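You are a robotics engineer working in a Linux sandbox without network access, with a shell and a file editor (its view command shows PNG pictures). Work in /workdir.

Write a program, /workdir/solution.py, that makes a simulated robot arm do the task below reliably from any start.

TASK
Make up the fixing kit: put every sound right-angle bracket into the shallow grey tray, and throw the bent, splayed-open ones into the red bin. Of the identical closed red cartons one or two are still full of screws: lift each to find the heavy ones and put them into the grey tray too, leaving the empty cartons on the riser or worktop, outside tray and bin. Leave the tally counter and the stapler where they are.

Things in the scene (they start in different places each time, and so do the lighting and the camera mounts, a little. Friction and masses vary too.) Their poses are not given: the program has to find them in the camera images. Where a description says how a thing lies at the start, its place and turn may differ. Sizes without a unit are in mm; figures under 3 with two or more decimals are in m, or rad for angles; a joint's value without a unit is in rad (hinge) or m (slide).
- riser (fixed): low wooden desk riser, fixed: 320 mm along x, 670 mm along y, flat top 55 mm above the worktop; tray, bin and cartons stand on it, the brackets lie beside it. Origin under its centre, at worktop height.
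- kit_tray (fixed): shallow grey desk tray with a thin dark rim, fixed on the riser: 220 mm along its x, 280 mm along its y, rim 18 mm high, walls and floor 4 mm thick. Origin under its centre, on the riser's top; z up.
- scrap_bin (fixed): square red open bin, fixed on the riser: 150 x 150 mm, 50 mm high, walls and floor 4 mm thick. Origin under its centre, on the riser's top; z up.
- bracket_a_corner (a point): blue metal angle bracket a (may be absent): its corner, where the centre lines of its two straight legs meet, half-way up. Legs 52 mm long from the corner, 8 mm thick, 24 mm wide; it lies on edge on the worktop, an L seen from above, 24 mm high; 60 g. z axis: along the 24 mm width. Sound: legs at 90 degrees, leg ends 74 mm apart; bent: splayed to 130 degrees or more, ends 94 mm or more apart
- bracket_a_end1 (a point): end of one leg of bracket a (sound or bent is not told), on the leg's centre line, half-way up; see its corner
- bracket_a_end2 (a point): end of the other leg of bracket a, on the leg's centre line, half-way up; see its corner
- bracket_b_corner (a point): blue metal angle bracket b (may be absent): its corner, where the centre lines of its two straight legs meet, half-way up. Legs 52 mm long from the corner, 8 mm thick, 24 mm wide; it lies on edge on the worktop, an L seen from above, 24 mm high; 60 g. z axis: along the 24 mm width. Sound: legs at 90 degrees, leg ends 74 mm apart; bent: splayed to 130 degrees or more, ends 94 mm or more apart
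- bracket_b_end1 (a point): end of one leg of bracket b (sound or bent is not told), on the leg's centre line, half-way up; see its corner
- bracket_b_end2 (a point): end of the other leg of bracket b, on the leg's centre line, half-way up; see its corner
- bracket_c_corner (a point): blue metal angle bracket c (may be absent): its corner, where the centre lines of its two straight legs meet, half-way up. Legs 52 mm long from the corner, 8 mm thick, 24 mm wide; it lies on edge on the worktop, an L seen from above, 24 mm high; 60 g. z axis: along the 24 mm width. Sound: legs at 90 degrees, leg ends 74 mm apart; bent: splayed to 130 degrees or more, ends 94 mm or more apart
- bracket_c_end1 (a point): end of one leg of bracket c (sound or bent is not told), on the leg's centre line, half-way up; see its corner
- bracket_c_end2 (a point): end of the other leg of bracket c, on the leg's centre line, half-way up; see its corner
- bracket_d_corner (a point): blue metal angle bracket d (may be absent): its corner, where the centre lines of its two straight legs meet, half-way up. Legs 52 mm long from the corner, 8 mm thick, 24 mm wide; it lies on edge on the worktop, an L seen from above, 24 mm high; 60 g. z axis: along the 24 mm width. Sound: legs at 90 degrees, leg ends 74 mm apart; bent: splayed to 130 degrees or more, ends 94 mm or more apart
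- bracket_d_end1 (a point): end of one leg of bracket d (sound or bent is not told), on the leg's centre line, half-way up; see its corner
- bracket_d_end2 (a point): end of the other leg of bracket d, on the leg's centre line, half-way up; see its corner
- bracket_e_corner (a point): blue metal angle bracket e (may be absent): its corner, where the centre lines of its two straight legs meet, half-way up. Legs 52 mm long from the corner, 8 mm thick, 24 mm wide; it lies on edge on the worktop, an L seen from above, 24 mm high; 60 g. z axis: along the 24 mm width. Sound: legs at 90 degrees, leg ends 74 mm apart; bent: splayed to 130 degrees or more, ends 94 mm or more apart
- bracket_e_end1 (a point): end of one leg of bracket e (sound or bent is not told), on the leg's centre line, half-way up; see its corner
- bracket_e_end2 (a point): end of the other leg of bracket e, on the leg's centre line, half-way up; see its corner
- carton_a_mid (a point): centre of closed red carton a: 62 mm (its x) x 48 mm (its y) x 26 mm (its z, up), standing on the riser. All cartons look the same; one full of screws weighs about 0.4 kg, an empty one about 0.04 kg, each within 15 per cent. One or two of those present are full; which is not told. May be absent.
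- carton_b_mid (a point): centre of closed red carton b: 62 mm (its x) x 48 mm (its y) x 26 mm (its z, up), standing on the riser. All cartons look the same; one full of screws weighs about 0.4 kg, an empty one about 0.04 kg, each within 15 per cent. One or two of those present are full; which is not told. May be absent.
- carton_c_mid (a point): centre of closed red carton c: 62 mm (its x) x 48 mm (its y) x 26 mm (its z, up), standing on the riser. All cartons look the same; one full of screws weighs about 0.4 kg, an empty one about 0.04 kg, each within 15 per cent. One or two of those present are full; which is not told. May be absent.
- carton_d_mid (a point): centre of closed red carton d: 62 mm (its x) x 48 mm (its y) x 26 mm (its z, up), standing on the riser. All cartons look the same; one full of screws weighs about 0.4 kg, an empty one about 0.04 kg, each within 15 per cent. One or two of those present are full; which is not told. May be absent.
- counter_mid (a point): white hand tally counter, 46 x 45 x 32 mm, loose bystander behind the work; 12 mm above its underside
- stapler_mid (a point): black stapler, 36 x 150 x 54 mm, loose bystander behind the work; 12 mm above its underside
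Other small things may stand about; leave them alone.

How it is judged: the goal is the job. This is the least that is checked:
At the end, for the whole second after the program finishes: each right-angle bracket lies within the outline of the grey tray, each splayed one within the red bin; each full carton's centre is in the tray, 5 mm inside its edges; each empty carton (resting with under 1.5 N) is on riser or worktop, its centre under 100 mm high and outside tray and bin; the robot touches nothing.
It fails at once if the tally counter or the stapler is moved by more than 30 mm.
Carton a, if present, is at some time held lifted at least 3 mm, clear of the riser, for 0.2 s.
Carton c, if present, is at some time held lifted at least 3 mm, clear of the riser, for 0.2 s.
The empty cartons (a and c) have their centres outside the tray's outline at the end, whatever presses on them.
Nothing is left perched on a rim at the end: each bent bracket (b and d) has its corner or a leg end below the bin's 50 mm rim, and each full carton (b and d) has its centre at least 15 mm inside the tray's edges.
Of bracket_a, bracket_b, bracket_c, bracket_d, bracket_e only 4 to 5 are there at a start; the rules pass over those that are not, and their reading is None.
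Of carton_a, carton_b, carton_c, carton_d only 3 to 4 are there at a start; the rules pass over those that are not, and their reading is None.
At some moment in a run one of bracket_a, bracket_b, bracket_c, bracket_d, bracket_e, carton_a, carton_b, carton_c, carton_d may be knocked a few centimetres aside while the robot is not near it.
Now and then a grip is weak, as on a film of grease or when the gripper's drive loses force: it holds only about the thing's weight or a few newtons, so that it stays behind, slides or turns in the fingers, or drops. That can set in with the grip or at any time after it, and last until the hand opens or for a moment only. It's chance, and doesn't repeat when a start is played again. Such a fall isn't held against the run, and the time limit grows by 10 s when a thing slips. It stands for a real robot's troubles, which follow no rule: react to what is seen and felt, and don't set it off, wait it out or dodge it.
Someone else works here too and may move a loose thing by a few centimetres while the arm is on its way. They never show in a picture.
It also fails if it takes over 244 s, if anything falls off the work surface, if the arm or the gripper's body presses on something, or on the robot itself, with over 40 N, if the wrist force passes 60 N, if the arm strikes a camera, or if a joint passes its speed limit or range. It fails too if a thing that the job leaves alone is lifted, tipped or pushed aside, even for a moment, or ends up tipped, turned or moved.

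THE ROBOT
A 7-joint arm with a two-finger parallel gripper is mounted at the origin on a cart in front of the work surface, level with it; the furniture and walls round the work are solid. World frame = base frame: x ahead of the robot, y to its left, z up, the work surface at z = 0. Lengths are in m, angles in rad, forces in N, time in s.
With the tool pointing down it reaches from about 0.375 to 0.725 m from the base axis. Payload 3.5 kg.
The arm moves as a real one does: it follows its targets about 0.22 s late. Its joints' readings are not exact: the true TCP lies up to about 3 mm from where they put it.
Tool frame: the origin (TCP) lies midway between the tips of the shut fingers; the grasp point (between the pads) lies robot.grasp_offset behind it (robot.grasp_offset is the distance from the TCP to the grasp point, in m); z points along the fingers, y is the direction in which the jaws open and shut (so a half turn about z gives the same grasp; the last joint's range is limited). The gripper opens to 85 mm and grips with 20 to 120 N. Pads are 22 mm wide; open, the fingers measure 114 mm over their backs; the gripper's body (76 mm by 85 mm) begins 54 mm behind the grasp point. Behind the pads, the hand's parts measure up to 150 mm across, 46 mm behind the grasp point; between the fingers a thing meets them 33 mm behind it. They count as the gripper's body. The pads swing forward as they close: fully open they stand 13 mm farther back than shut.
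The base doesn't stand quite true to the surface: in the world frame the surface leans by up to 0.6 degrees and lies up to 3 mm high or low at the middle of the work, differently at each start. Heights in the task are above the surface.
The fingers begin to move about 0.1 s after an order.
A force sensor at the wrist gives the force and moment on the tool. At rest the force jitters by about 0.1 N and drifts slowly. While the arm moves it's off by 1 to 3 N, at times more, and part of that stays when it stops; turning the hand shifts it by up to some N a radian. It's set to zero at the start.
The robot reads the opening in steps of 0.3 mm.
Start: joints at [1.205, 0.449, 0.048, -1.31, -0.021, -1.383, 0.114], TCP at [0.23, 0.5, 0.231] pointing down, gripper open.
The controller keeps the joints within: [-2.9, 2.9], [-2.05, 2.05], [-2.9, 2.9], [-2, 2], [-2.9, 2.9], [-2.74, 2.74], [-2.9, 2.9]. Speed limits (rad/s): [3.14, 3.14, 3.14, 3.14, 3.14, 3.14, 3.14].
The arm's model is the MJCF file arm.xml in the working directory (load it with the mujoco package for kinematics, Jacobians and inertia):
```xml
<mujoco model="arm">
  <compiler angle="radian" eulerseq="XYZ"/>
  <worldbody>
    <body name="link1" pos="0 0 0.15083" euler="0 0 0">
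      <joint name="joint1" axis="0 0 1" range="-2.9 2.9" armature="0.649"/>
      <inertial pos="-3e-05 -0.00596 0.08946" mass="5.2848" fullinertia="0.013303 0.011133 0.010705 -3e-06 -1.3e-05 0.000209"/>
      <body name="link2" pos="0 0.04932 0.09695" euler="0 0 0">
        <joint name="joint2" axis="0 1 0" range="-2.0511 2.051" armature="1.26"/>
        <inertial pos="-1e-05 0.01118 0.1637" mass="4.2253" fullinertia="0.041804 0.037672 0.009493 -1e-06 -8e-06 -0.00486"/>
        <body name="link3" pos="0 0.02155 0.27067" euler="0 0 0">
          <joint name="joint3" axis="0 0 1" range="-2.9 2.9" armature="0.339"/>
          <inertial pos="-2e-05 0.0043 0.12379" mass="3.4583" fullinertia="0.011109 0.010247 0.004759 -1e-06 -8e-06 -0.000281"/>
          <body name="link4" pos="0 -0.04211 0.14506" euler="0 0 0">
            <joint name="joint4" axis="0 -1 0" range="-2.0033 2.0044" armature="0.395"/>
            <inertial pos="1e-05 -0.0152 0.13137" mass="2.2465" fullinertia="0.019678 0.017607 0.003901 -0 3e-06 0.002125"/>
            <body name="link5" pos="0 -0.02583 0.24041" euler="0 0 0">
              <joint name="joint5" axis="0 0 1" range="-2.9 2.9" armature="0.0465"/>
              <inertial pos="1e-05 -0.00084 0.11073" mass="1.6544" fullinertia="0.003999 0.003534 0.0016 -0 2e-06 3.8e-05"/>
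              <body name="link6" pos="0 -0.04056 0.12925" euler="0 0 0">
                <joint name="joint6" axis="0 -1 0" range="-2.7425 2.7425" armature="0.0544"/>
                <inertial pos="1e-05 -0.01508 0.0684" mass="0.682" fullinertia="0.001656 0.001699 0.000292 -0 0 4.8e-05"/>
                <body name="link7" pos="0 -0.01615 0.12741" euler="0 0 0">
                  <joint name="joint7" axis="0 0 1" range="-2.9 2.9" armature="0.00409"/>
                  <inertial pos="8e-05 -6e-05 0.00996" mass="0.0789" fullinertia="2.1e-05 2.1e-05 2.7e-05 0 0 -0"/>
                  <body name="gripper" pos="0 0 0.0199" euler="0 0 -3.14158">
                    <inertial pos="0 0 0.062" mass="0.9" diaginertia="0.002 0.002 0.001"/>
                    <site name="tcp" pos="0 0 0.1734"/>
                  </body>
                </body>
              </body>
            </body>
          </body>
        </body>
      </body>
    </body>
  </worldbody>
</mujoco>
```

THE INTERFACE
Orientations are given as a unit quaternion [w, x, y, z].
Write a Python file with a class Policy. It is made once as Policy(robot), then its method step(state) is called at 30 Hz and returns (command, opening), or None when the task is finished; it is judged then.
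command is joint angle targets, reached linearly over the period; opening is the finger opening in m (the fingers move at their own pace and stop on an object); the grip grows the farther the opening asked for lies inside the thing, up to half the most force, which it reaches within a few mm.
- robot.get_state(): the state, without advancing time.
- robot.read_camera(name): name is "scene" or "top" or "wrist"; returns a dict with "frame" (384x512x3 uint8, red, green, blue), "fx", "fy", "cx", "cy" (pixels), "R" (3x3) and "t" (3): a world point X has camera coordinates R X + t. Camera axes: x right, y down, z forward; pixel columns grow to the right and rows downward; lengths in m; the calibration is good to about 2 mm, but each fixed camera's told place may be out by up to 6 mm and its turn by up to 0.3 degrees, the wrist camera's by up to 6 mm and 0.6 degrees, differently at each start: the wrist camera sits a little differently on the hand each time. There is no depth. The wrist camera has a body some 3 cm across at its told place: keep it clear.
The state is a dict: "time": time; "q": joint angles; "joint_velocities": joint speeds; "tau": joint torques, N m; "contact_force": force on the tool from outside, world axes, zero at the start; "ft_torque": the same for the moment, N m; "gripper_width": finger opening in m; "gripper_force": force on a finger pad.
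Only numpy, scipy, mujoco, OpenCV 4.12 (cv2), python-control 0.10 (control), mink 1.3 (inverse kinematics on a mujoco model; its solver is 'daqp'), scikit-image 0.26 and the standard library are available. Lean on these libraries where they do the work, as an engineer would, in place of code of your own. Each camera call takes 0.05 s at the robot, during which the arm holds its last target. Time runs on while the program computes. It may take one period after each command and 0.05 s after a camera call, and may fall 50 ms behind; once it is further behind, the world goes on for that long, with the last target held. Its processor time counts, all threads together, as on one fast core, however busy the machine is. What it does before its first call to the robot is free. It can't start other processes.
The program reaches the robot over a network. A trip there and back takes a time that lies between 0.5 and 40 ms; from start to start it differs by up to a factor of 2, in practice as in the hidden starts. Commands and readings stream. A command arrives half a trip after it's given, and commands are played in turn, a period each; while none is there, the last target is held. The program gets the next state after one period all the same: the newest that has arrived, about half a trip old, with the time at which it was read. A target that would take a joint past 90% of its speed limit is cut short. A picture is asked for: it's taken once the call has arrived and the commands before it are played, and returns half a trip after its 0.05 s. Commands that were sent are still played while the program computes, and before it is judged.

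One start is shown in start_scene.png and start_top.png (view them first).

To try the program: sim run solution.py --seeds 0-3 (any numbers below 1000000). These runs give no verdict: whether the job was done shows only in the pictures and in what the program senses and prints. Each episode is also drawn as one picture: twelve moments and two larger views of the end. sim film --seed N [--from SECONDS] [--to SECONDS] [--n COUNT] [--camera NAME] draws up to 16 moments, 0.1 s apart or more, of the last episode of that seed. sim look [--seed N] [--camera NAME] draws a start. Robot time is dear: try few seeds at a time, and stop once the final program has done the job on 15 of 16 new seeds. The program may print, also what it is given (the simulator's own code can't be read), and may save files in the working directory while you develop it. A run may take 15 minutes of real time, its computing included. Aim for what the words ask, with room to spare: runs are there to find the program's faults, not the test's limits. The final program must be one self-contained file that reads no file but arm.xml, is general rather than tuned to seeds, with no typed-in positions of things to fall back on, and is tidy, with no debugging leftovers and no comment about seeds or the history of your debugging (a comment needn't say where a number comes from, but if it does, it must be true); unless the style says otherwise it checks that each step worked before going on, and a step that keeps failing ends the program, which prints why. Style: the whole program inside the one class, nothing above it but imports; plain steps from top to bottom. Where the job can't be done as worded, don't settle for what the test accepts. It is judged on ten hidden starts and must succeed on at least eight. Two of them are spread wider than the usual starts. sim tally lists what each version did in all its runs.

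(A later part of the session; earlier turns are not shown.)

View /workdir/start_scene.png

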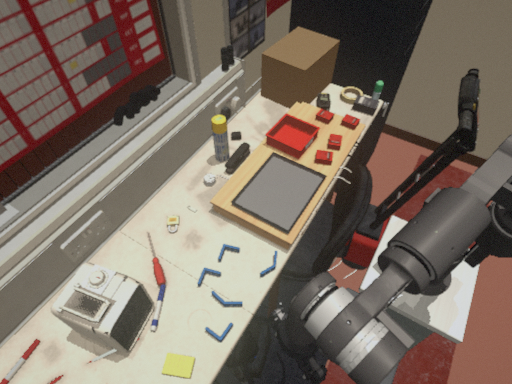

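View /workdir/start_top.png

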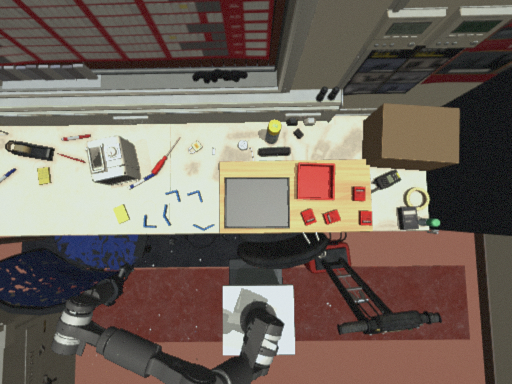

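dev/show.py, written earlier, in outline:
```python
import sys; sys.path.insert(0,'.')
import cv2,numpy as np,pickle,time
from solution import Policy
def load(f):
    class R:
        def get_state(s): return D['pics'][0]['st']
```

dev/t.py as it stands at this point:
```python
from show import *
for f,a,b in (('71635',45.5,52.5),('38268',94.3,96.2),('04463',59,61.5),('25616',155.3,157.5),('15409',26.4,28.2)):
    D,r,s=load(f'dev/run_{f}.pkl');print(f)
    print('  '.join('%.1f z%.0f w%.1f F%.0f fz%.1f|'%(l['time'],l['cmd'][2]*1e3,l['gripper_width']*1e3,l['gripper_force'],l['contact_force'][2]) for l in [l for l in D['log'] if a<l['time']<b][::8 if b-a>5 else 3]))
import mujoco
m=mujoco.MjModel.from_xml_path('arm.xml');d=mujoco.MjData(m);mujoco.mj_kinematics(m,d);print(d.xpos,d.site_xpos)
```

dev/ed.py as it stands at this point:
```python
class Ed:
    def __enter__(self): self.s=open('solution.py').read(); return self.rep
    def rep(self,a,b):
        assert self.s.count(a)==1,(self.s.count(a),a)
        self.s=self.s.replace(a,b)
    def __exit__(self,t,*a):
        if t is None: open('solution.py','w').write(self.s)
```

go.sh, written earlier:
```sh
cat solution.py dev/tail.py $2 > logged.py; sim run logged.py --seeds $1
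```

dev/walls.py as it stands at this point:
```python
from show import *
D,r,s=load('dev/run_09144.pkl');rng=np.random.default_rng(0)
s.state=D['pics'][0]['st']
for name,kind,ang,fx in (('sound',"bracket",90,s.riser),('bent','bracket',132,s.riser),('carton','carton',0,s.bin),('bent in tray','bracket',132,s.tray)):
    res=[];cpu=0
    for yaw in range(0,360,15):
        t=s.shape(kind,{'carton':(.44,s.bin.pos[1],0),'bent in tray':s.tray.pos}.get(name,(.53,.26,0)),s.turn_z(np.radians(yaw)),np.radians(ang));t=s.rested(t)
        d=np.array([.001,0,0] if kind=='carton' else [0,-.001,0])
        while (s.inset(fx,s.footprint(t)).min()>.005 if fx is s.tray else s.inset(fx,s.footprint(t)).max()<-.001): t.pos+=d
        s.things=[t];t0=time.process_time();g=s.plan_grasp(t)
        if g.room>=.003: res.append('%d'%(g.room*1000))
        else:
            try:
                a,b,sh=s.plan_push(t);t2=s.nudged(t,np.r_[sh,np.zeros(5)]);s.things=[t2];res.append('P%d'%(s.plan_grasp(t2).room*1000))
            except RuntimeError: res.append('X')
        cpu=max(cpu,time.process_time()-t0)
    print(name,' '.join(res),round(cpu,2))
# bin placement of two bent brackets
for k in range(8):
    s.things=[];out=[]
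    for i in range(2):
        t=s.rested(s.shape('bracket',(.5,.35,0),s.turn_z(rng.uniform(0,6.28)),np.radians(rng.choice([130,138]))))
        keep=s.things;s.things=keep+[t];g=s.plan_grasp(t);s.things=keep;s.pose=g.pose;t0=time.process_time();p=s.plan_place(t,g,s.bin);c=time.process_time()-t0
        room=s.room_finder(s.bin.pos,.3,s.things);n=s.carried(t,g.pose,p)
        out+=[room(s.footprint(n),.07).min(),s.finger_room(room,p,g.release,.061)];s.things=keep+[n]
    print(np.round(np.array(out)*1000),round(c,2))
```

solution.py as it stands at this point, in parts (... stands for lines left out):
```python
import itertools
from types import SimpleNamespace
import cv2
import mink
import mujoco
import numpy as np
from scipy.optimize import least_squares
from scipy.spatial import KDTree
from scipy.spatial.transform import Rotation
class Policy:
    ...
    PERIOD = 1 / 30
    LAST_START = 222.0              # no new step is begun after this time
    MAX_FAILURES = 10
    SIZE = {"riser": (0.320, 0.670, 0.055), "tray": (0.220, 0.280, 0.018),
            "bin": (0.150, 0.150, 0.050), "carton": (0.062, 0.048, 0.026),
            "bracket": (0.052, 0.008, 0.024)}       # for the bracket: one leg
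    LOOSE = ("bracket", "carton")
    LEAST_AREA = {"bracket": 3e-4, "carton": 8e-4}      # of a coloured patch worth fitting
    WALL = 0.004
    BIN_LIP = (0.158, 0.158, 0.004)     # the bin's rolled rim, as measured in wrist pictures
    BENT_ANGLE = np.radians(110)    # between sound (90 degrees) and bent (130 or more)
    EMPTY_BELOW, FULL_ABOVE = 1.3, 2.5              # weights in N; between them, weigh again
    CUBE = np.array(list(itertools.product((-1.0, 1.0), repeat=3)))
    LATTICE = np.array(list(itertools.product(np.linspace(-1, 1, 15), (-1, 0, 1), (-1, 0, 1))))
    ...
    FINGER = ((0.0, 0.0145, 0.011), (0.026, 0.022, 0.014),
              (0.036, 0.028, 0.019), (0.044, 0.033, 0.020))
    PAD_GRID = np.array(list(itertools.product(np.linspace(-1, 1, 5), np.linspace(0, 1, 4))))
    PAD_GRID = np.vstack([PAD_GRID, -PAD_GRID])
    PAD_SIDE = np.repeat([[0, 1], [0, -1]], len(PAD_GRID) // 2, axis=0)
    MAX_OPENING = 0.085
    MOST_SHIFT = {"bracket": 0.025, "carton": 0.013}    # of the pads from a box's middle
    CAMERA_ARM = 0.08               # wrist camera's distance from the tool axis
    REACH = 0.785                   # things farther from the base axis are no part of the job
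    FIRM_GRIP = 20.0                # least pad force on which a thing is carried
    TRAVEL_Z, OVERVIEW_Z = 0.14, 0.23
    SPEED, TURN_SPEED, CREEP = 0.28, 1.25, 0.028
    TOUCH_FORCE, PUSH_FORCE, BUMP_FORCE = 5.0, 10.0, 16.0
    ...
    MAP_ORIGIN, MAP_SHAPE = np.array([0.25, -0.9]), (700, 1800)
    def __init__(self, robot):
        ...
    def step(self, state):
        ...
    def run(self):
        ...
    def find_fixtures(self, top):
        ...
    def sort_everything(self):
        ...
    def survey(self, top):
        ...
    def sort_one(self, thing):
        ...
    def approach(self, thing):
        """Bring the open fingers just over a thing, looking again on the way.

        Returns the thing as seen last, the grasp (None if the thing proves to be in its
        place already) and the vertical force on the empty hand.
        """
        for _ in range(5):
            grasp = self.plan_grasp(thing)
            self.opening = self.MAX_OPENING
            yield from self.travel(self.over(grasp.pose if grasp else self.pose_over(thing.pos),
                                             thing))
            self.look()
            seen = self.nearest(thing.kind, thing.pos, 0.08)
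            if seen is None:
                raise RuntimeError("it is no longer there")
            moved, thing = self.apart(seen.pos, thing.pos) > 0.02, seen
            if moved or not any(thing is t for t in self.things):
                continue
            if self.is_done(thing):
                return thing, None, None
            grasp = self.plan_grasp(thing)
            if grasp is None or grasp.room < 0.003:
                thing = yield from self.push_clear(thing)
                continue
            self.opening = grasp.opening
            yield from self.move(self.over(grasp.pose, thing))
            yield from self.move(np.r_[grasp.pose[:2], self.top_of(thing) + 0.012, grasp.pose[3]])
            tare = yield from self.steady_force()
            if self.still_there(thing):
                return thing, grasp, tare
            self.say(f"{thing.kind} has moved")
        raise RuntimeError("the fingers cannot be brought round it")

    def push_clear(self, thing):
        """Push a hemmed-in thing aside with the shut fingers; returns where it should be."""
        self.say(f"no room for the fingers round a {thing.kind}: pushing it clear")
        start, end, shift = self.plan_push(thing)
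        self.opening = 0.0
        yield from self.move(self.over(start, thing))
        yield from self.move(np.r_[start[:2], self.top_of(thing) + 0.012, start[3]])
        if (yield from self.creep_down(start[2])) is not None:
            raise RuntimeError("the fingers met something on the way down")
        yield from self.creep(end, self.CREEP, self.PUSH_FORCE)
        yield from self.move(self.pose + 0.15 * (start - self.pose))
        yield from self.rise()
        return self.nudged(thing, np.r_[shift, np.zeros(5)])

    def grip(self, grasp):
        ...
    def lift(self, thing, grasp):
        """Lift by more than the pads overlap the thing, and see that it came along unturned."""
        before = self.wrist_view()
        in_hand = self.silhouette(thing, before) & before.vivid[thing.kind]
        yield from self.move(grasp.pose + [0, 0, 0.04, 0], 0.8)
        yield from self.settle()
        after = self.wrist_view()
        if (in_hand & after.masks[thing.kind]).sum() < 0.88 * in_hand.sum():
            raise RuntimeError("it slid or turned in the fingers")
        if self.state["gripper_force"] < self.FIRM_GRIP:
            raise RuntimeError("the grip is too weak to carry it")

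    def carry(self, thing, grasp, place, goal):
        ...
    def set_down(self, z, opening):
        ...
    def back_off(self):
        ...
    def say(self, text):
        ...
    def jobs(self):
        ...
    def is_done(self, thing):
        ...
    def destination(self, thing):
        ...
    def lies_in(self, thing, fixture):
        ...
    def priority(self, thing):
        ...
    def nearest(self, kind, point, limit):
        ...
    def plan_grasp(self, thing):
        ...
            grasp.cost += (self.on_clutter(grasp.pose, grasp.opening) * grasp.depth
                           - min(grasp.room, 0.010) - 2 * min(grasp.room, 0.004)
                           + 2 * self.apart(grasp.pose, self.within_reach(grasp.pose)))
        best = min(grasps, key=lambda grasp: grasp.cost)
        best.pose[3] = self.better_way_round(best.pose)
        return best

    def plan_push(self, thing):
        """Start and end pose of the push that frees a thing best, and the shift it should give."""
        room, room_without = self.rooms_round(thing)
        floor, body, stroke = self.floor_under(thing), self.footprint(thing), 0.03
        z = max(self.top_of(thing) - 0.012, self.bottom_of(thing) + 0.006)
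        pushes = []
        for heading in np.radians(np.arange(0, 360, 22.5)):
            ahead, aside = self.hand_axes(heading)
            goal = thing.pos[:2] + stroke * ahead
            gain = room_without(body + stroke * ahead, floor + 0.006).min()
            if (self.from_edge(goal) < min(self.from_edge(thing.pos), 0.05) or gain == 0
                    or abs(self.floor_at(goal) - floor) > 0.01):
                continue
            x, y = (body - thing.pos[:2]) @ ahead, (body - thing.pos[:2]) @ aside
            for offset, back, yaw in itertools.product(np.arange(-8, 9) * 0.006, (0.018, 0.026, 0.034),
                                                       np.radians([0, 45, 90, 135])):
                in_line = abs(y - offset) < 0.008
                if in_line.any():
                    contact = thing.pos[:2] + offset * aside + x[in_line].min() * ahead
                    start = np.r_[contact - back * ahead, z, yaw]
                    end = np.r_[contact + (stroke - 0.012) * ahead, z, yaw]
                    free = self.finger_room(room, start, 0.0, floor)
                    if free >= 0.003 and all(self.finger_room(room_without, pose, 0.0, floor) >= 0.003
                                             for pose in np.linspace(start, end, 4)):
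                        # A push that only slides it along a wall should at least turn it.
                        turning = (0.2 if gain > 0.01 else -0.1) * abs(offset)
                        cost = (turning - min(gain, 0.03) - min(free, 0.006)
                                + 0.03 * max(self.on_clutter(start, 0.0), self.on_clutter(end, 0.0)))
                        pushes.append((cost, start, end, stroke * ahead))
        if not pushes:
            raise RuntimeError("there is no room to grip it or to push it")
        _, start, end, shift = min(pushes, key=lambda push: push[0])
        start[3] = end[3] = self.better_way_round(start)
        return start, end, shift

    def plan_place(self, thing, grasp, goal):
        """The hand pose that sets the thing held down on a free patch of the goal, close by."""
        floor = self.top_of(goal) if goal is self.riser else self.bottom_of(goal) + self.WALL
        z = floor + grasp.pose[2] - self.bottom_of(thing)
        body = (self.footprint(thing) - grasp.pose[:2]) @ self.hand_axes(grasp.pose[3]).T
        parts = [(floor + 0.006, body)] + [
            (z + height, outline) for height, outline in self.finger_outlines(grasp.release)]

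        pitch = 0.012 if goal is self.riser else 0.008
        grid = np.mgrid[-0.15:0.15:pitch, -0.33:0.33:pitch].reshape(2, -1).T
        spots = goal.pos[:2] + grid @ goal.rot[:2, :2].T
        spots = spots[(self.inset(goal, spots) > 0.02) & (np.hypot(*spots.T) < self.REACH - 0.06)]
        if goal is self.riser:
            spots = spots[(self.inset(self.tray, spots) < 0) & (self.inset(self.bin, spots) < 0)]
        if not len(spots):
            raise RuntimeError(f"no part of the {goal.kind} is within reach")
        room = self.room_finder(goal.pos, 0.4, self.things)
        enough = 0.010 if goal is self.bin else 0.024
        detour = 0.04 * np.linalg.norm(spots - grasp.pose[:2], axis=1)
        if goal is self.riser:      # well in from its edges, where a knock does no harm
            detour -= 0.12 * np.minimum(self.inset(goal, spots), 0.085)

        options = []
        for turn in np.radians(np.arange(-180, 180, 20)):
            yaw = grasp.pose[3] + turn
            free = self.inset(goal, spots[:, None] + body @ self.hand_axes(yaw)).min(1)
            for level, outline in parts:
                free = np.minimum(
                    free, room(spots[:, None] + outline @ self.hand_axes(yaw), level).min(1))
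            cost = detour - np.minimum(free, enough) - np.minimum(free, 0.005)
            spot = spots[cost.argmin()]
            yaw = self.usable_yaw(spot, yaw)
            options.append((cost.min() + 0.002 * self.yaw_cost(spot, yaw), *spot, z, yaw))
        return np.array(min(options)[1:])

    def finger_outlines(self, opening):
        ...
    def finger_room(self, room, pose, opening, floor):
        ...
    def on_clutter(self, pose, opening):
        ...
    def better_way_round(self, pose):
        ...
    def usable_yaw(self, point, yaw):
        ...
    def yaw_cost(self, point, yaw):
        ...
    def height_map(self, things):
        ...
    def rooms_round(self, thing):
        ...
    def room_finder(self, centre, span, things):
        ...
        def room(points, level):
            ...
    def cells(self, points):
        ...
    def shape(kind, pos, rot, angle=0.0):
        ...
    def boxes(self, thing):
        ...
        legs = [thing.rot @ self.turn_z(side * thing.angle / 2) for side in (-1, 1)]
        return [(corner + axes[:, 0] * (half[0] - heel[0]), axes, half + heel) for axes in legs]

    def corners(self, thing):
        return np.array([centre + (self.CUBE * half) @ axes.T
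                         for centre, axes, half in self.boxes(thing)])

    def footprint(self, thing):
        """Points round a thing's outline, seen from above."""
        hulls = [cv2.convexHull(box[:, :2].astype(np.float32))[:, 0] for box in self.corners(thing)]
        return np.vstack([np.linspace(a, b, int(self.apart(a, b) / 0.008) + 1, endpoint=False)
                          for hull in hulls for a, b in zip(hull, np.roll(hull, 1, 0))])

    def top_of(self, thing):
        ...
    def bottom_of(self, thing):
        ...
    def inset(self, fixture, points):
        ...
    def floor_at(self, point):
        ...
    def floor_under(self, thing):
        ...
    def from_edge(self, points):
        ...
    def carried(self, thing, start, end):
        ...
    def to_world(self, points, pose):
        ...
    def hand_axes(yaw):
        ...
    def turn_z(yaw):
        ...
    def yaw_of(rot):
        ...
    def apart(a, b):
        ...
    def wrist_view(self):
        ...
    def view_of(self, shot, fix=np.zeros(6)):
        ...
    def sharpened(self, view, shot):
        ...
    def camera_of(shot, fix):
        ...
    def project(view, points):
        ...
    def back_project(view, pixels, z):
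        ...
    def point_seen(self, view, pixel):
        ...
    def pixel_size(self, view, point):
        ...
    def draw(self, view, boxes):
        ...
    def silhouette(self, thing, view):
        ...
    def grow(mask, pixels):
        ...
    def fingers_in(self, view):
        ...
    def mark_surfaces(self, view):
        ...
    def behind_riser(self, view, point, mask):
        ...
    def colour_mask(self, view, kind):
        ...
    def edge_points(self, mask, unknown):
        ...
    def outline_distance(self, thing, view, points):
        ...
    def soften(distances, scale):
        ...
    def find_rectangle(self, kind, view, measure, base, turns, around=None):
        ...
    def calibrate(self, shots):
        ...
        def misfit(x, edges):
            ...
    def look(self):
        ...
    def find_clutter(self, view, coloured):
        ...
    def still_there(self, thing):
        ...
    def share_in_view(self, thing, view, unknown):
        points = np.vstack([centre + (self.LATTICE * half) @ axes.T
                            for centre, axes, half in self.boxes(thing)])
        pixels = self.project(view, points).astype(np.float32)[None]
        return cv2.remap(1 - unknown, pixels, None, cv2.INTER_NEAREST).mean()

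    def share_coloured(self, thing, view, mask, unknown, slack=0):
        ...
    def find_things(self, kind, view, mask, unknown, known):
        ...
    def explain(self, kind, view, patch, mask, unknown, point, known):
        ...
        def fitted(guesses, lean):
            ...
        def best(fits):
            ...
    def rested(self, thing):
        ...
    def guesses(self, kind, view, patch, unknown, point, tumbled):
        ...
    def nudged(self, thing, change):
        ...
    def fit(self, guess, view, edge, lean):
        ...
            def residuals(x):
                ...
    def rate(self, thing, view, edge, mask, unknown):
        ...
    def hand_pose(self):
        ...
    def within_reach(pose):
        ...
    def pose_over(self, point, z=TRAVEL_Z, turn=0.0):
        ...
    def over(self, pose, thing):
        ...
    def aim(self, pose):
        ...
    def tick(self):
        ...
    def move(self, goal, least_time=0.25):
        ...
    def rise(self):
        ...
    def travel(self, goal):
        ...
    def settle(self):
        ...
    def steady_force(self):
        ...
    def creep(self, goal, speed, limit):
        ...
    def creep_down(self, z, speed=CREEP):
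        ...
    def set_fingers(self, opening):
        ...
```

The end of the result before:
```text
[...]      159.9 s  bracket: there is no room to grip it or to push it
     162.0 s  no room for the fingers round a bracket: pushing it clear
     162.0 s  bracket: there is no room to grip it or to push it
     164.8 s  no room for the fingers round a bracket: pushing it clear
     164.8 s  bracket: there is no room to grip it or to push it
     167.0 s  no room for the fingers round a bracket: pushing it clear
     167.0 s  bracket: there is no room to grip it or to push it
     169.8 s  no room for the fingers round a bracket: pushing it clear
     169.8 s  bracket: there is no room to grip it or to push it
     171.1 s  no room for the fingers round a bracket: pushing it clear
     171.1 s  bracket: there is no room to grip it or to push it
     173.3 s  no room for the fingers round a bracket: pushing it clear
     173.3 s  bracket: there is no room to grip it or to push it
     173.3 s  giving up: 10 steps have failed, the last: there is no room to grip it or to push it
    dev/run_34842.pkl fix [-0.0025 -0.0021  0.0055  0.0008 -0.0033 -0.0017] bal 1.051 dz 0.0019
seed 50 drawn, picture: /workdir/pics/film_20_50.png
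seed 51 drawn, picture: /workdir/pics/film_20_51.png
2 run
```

```bash
cd /workdir; cat > dev/t.py <<'E'
from show import *
D,r,s=load('dev/run_36916.pkl')
for l in [l for l in D['log'] if 133.6<l['time']<136][::2]: print('%.2f'%l['time'],l['cmd'].round(4),l['contact_force'].round(1),round(l['gripper_width'],4))
print(s.riser.pos)
E
python dev/t.py; python dev/show.py dev/run_36916.pkl 129 147 all; cp dev/m.png dev/a.png; python dev/show.py dev/run_34842.pkl 60 68; cp dev/m.png dev/b.png; python dev/show.py dev/run_34842.pkl 152 160; python -c "
import cv2,numpy as np
cv2.imwrite('dev/m.png',np.vstack([cv2.imread('dev/%s.png'%k) for k in 'am']))"
```

View /workdir/dev/m.png

```text
133.62 [ 0.5502  0.1977  0.0131 -1.5827] [ 1.7 -0.4  0. ] 0.0319
133.69 [ 0.5502  0.1977  0.0112 -1.5827] [1.8 0.  0.1] 0.0319
133.76 [ 0.5502  0.1977  0.0093 -1.5827] [1.9 0.3 0.3] 0.0319
133.82 [ 0.5502  0.1977  0.0075 -1.5827] [1.7 0.3 0.4] 0.0319
133.89 [ 0.5502  0.1977  0.0056 -1.5827] [ 2.4  0.2 -0.3] 0.0319
133.96 [ 0.5502  0.1977  0.0037 -1.5827] [ 2.  -0.2  0.2] 0.0319
134.03 [ 0.5502  0.1977  0.0027 -1.5827] [ 1.8 -0.3 -0.2] 0.0319
134.09 [ 0.5502  0.1977  0.0027 -1.5827] [2.3 0.3 0.4] 0.0319
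134.16 [ 0.5502  0.1977  0.0027 -1.5827] [2.2 0.2 0.4] 0.0319
134.22 [ 0.5502  0.1977  0.0027 -1.5827] [ 2.1  0.2 -0.2] 0.0319
134.29 [ 0.5502  0.1977  0.0027 -1.5827] [ 2.2  0.5 -0.3] 0.0319
134.36 [ 0.5502  0.1977  0.0027 -1.5827] [ 2.   0.4 -0.1] 0.0319
134.43 [ 0.5502  0.1977  0.0027 -1.5827] [ 2.1  0.3 -0.1] 0.0319
134.49 [ 0.5502  0.1977  0.0027 -1.5827] [2.  0.2 0.1] 0.0319
134.56 [ 0.5502  0.1977  0.0027 -1.5827] [ 2.1  0.1 -0.2] 0.025
134.62 [ 0.5502  0.1977  0.0027 -1.5827] [ 2.2  0.2 -0.1] 0.0148
134.69 [ 0.5502  0.1977  0.0027 -1.5827] [2.3 0.5 2.8] 0.0066
134.76 [ 0.5502  0.1977  0.0027 -1.5827] [2.7 0.7 7.8] 0.0066
134.88 [ 0.5502  0.1977  0.0027 -1.5827] [2.6 0.6 6.9] 0.0066
134.95 [ 0.5502  0.1977  0.0032 -1.5827] [2.5 0.4 6.8] 0.0066
135.02 [ 0.5502  0.1977  0.005  -1.5827] [2.6 0.5 6.7] 0.0066
135.08 [ 0.5502  0.1977  0.0082 -1.5827] [2.5 0.4 6.7] 0.0066
135.15 [ 0.5502  0.1977  0.0127 -1.5827] [2.7 0.5 6.7] 0.0066
135.22 [ 0.5502  0.1977  0.0182 -1.5827] [ 2.6  0.3 -1.3] 0.0066
135.28 [ 0.5502  0.1977  0.0242 -1.5827] [ 2.2  1.1 -2.1] 0.0066
135.35 [ 0.5502  0.1977  0.03   -1.5827] [ 2.4  1.1 -2.7] 0.0066
135.42 [ 0.5502  0.1977  0.0351 -1.5827] [ 2.5  0.5 -1.9] 0.0066
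135.48 [ 0.5502  0.1977  0.0389 -1.5827] [ 2.6  0.4 -1.2] 0.0066
135.55 [ 0.5508  0.1979  0.0196 -1.581 ] [  7.2   3.  -28. ] 0.0066
135.62 [ 0.5508  0.1979  0.0196 -1.581 ] [  1.6   0.8 -23.4] 0.0066
135.68 [ 0.5508  0.1979  0.0196 -1.581 ] [  0.    2.1 -21.1] 0.0066
135.75 [ 0.5508  0.1979  0.0196 -1.581 ] [ 0.7  1.8 -4.9] 0.0066
135.82 [ 0.5508  0.1979  0.0196 -1.581 ] [ 1.9  0.5 -0. ] 0.0066
135.88 [ 0.5508  0.1979  0.0196 -1.581 ] [ 2.4  0.3 -0.5] 0.0066
135.95 [ 0.5508  0.1979  0.0196 -1.581 ] [ 2.3  0.1 -0.8] 0.0066
[ 0.54596861 -0.1647312   0.02481835]
```

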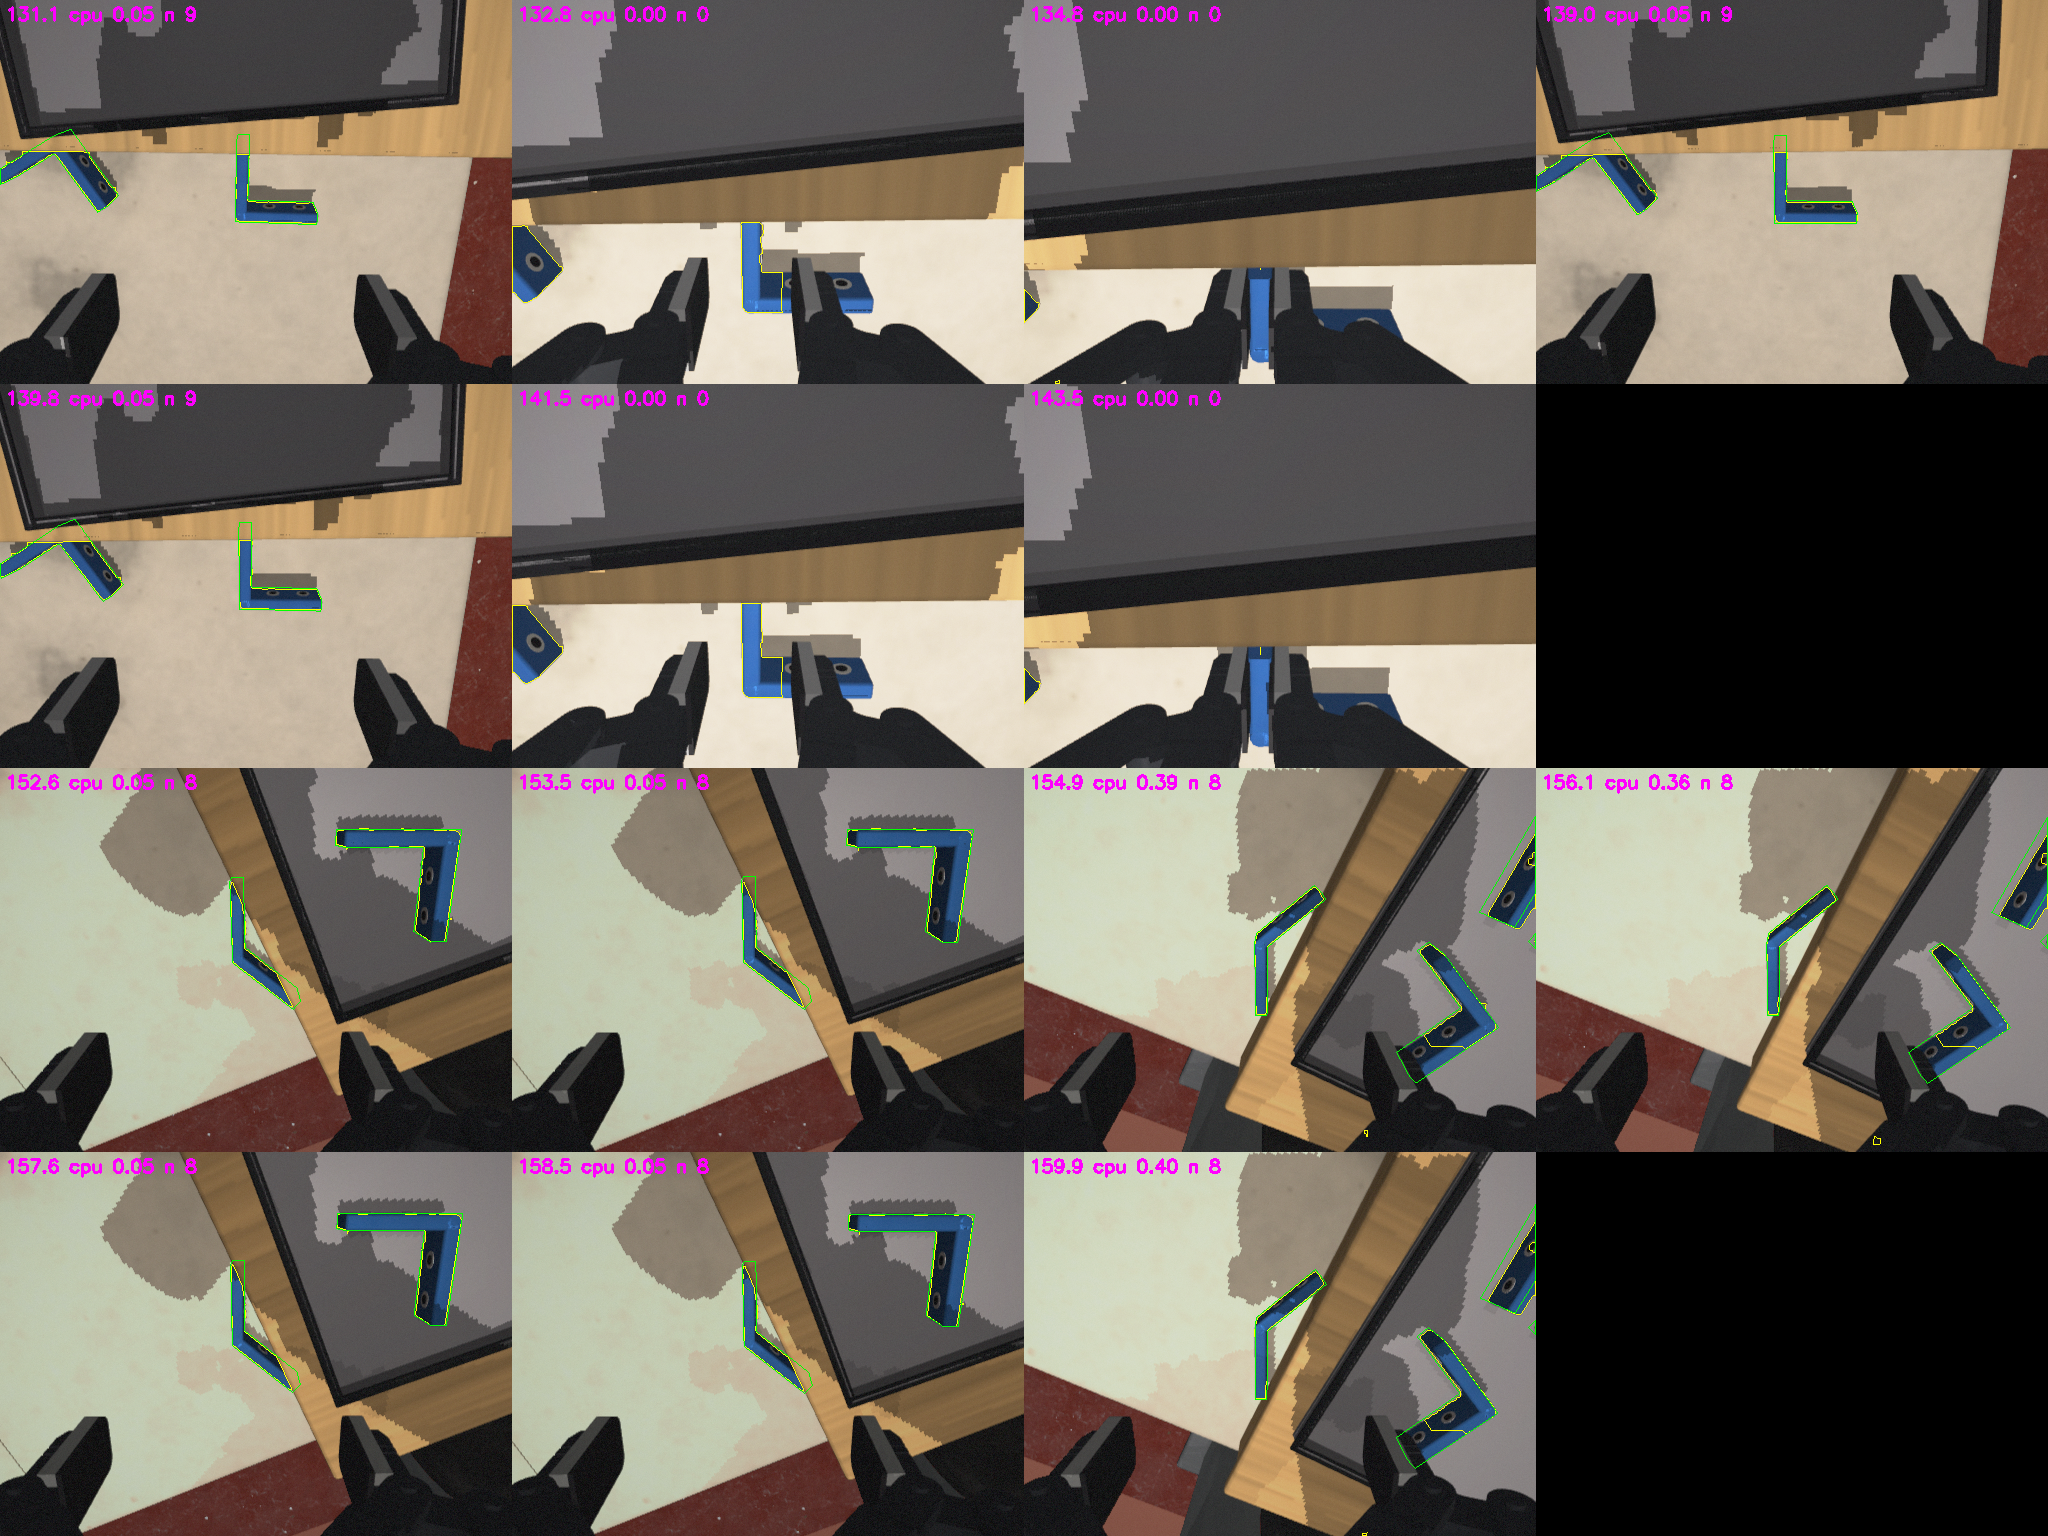

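```bash
cd /workdir; cat > dev/e7.py <<'E'
from ed import Ed
def between(a,b):
    s=open('solution.py').read(); i=s.index(a); return s[i:s.index(b,i)]
with Ed() as rep:
    rep('thing = yield from self.push_clear(thing)','thing = yield from self.shift_clear(thing)')
    rep(between('    def push_clear','    def grip('),'''    def shift_clear(self, thing):
        """Push or drag a hemmed-in thing aside with shut fingers; returns where it should be."""
        plan = self.plan_shift(thing)
        self.say(f"no room round a {thing.kind}: {'dragging' if plan.drag else 'pushing'} it clear")
        self.opening = 0.0
        yield from self.move(self.over(plan.start, thing))
        yield from self.move(np.r_[plan.start[:2], self.top_of(thing) + 0.012, plan.start[3]])
        if plan.drag:
            unloaded = yield from self.steady_force()
            if (yield from self.creep_down(plan.start[2] - 0.006, self.CREEP / 2)) is None:
                raise RuntimeError("its top is not where it was seen")
            for part in np.clip(np.arange(-1, 2.3, self.PERIOD) / 2, 0, 1):
                excess = self.state["contact_force"][2] - unloaded - self.PUSH_FORCE
                self.aim(np.r_[plan.start[:2] + part * plan.shift, self.pose[2] + 5e-6 * excess,
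                               plan.start[3]])
                yield from self.tick()
                if np.linalg.norm(self.state["contact_force"]) > 2 * self.BUMP_FORCE:
                    break
        else:
            if (yield from self.creep_down(plan.start[2])) is not None:
                raise RuntimeError("the fingers met something on the way down")
            yield from self.creep(np.r_[plan.end, plan.start[2:]], self.CREEP, self.PUSH_FORCE)
            yield from self.move(self.pose + 0.15 * (plan.start - self.pose))
        yield from self.rise()
        return self.nudged(thing, np.r_[plan.shift, np.zeros(5)])

''')
    rep(between('    def plan_push','    def plan_place'),'''    def plan_shift(self, thing):
        """The straight push, or failing that the drag by its top, that frees a thing best."""
        room, room_without = self.rooms_round(thing)
        floor, body, stroke = self.floor_under(thing), self.footprint(thing), 0.03
        points, top = self.points_of(thing), self.top_of(thing)
        z = max(top - 0.012, self.bottom_of(thing) + 0.006)
        plans = []
        for heading in np.radians(np.arange(0, 360, 22.5)):
            ahead, aside = self.hand_axes(heading)
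            shift = stroke * ahead
            goal = thing.pos[:2] + shift
            gain = min(room_without(body + shift, floor + 0.006).min(), 0.03)
            if (self.from_edge(goal) < min(self.from_edge(thing.pos), 0.05) or gain == 0
                    or abs(self.floor_at(goal) - floor) > 0.01):
                continue
            options = []    # (is a drag, start of the fingertips, their end, cost)
            x, y = (body - thing.pos[:2]) @ ahead, (body - thing.pos[:2]) @ aside
            for offset, back in itertools.product(np.arange(-8, 9) * 0.006, (0.018, 0.026, 0.034)):
                in_line = abs(y - offset) < 0.008
                if in_line.any():
                    contact = thing.pos[:2] + offset * aside + x[in_line].min() * ahead
                    # A push that only slides it along a wall should at least turn it.
                    cost = (0.2 if gain > 0.01 else -0.1) * abs(offset)
                    options.append((False, np.r_[contact - back * ahead, z],
                                    contact + shift - 0.012 * ahead, cost))
            if gain > 0.01:
                for point in points[points[:, 2] > top - 0.002][::2, :2] + 0.003 * ahead:
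                    cost = 0.012 + 0.2 * self.apart(point, thing.pos)
                    options.append((True, np.r_[point, top], point + shift, cost))
            for (drag, start, end, cost), yaw in itertools.product(options, np.arange(4) * np.pi / 4):
                path = np.linspace(np.r_[start, yaw], np.r_[end, start[2], yaw], 4)
                free = self.finger_room(room_without if drag else room, path[0], 0.0, floor)
                if free >= 0.003 and all(self.finger_room(room_without, pose, 0.0, floor) >= 0.003
                                         for pose in path[1:]):
                    cost += 0.03 * max(self.on_clutter(pose, 0.0) for pose in path[::3])
                    plans.append(SimpleNamespace(drag=drag, start=path[0], end=end, shift=shift,
                                                 cost=cost - gain - min(free, 0.006)))
        if not plans:
            raise RuntimeError("there is no room to grip it or to shift it")
        best = min(plans, key=lambda plan: plan.cost)
        best.start[3] = self.better_way_round(best.start)
        return best

''')
    rep('''        points = np.vstack([centre + (self.LATTICE * half) @ axes.T
                            for centre, axes, half in self.boxes(thing)])
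        pixels = self.project(view, points).astype''','''        pixels = self.project(view, self.points_of(thing)).astype''')
    rep('''    def footprint(''','''    def points_of(self, thing):
        return np.vstack([centre + (self.LATTICE * half) @ axes.T
                          for centre, axes, half in self.boxes(thing)])

    def footprint(''')
    rep('''        yield from self.move(grasp.pose + [0, 0, 0.04, 0], 0.8)
''','''        tucked = self.inset(self.riser, self.footprint(thing)).max() + 0.008
        if tucked > 0 and self.top_of(thing) < self.top_of(self.riser):
            away = np.sign(thing.pos[1] - self.riser.pos[1])    # the riser's top overhangs
            yield from self.move(self.pose + [0, away * tucked, 0.003, 0], 0.6)
        yield from self.move(self.pose + [0, 0, 0.04, 0], 0.8)
''')
E
python dev/e7.py; sed -i "s/a,b,sh=s.plan_push(t);/pl=s.plan_shift(t);sh=pl.shift;/; s/res.append('P%d'%(/res.append('PD'[pl.drag]+'%d'%(/" dev/walls.py; python dev/walls.py | head -4;  bash dev/go.sh 50,51 dev/shove.py
```

```text
sound 11 10 11 12 10 7 D10 7 10 12 11 10 11 11 7 9 4 D10 D7 D10 4 9 7 11 0.74
bent 10 11 10 10 4 D10 D4 D10 4 10 10 11 10 10 11 7 4 D11 D4 D11 4 7 11 10 0.66
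carton 12 7 P11 P0 D7 D7 6 D7 D6 P4 P10 9 12 7 P11 P0 D7 D7 6 D7 D6 P4 P10 9 0.39
bent in tray 10 11 10 10 10 7 D10 6 11 10 10 11 10 10 11 10 10 7 D10 4 10 10 11 11 0.82
seed 50: ran (216.77 s, 9.18 s of it while the program computed)
  peaks (forces smoothed over 0.04 s; joint_speed as a share of its limit): {'wrist_N': 38.48, 'joint_speed': 0.77}
  printed:
      20.7 s  survey: 9 things, 9 to handle
      59.7 s  survey: 9 things, 9 to handle
       room bracket [0.503 0.472 0.01 ] 0.011587598
       room bracket [0.429 0.355 0.01 ] 0.01
       room bracket [0.535 0.204 0.009] 0.005
       room bracket [0.674 0.186 0.009] 0.004
       room bracket [0.43  0.228 0.009] 0.010984499
       room carton [ 0.462 -0.432  0.064] 0.010984499
       room carton [ 0.588 -0.376  0.063] 0.0061969
       room carton [ 0.465 -0.325  0.066] 0.0071969
       room carton [ 0.46  -0.225  0.064] 0.0071969
       grasp bracket [0.4292 0.3539 0.0114] 138 up 1.0 open 0.032 room 0.0100 width 0.0066 force 60.9
      75.8 s  bracket put down: bin
      82.9 s  bracket: it slipped out of the fingers
       grasp bracket [0.4342 0.2278 0.0091] 130 up 1.0 open 0.032 room 0.0100 width 0.0066 force 60.9
      97.2 s  bracket put down: bin
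     104.7 s  carton weighs 3.74 N
       grasp carton [ 0.4609 -0.2276  0.0652] 0 up 1.0 open 0.078 room 0.0070 width 0.0602 force 65.4
     110.4 s  carton put down: tray
     117.5 s  carton weighs 0.45 N
       grasp carton [ 0.4635 -0.4322  0.0659] 0 up 1.0 open 0.072 room 0.0110 width 0.0464 force 61.4
     123.0 s  carton put down: riser
     130.0 s  carton weighs 3.77 N
       grasp carton [ 0.4646 -0.3255  0.0652] 0 up 1.0 open 0.078 room 0.0076 width 0.0602 force 65.4
     136.2 s  carton put down: tray
       grasp bracket [0.5375 0.2048 0.0091] 91 up 1.0 open 0.032 room 0.0050 width 0.0066 force 60.6
     149.5 s  bracket put down: tray
       grasp bracket [0.5031 0.4728 0.0105] 90 up 1.0 open 0.032 room 0.0108 width 0.0066 force 60.8
     162.9 s  bracket put down: tray
     164.2 s  no room round a bracket: pushing it clear
       grasp bracket [0.6717 0.1939 0.0093] 89 up 1.0 open 0.032 room 0.0108 width 0.0066 force 60.5
     186.1 s  bracket put down: tray
     191.9 s  carton: the fingers stopped at 56 mm
     199.9 s  carton weighs 0.38 N
       grasp carton [ 0.5888 -0.3772  0.066 ] 0 up 0.99 open 0.081 room 0.0060 width 0.0556 force 63.3
     206.1 s  carton put down: riser
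     214.5 s  survey: 9 things, 0 to handle
     214.5 s  done: bracket at bin, bracket at bin, bracket at tray, bracket at tray, bracket at tray, carton at riser, carton at riser, carton at tray, carton at tray
    dev/run_36916.pkl fix [ 0.0016  0.0006  0.0011 -0.001  -0.0016 -0.0009] bal 1.021 dz -0.0026
seed 51: ran (231.94 s, 10.91 s of it while the program computed)
  peaks (forces smoothed over 0.04 s; joint_speed as a share of its limit): {'wrist_N': 21.12, 'joint_speed': 0.82}; upsets: ['bracket_e knocked at 48.5 s']
  printed:
      20.8 s  survey: 8 things, 8 to handle
      60.6 s  survey: 8 things, 8 to handle
       room bracket [0.47  0.394 0.012] 0.0113937985
       room bracket [0.567 0.352 0.014] 0.0095907
       room bracket [0.464 0.3   0.012] 0.010984499
       room bracket [0.499 0.177 0.014] 0.0
       room bracket [0.748 0.172 0.011] 0.01
       room carton [ 0.456 -0.433  0.067] 0.011
       room carton [ 0.56  -0.251  0.07 ] 0.007
       room carton [ 0.449 -0.259  0.068] 0.010984499
      67.5 s  carton weighs 0.49 N
       grasp carton [ 0.4481 -0.2585  0.0674] 0 up 1.0 open 0.072 room 0.0116 width 0.0464 force 61.4
      72.3 s  carton put down: riser
      79.2 s  carton weighs 4.08 N
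       grasp carton [ 0.4554 -0.4315  0.0689] 0 up 1.0 open 0.072 room 0.0112 width 0.0464 force 62.0
      85.4 s  carton put down: tray
       grasp bracket [0.4644 0.3014 0.009 ] 91 up 1.0 open 0.032 room 0.0094 width 0.0066 force 61.3
      98.1 s  bracket put down: tray
       grasp bracket [0.5671 0.3511 0.0111] 138 up 1.0 open 0.032 room 0.0094 width 0.0059 force 64.7
     111.9 s  bracket put down: bin
     118.4 s  carton weighs 0.92 N
       grasp carton [ 0.5604 -0.2516  0.0691] 0 up 1.0 open 0.078 room 0.0070 width 0.0602 force 64.6
     124.0 s  carton put down: riser
       grasp bracket [0.7483 0.1714 0.0108] 90 up 1.0 open 0.032 room 0.0100 width 0.0066 force 60.9
     137.6 s  bracket put down: tray
       grasp bracket [0.4692 0.3951 0.0096] 91 up 1.0 open 0.032 room 0.0114 width 0.0063 force 61.8
     150.7 s  bracket put down: tray
     152.4 s  no room round a bracket: dragging it clear
     162.9 s  no room round a bracket: dragging it clear
     173.8 s  no room round a bracket: dragging it clear
     182.1 s  bracket: the fingers cannot be brought round it
     184.9 s  no room round a bracket: dragging it clear
     196.1 s  no room round a bracket: dragging it clear
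       grasp bracket [0.4757 0.2127 0.0115] 130 up 1.0 open 0.018 room 0.0044 width 0.0063 force 60.7
     217.1 s  bracket put down: bin
     229.9 s  survey: 6 things, 0 to handle
     229.9 s  giving up: all that can be found is sorted, but 2 of 8 things went missing
    dev/run_34842.pkl fix [-0.0023 -0.0021  0.0055  0.0007 -0.0039 -0.0017] bal 1.051 dz 0.0019
seed 50 drawn, picture: /workdir/pics/film_22_50.png
seed 51 drawn, picture: /workdir/pics/film_22_51.png
2 run
```

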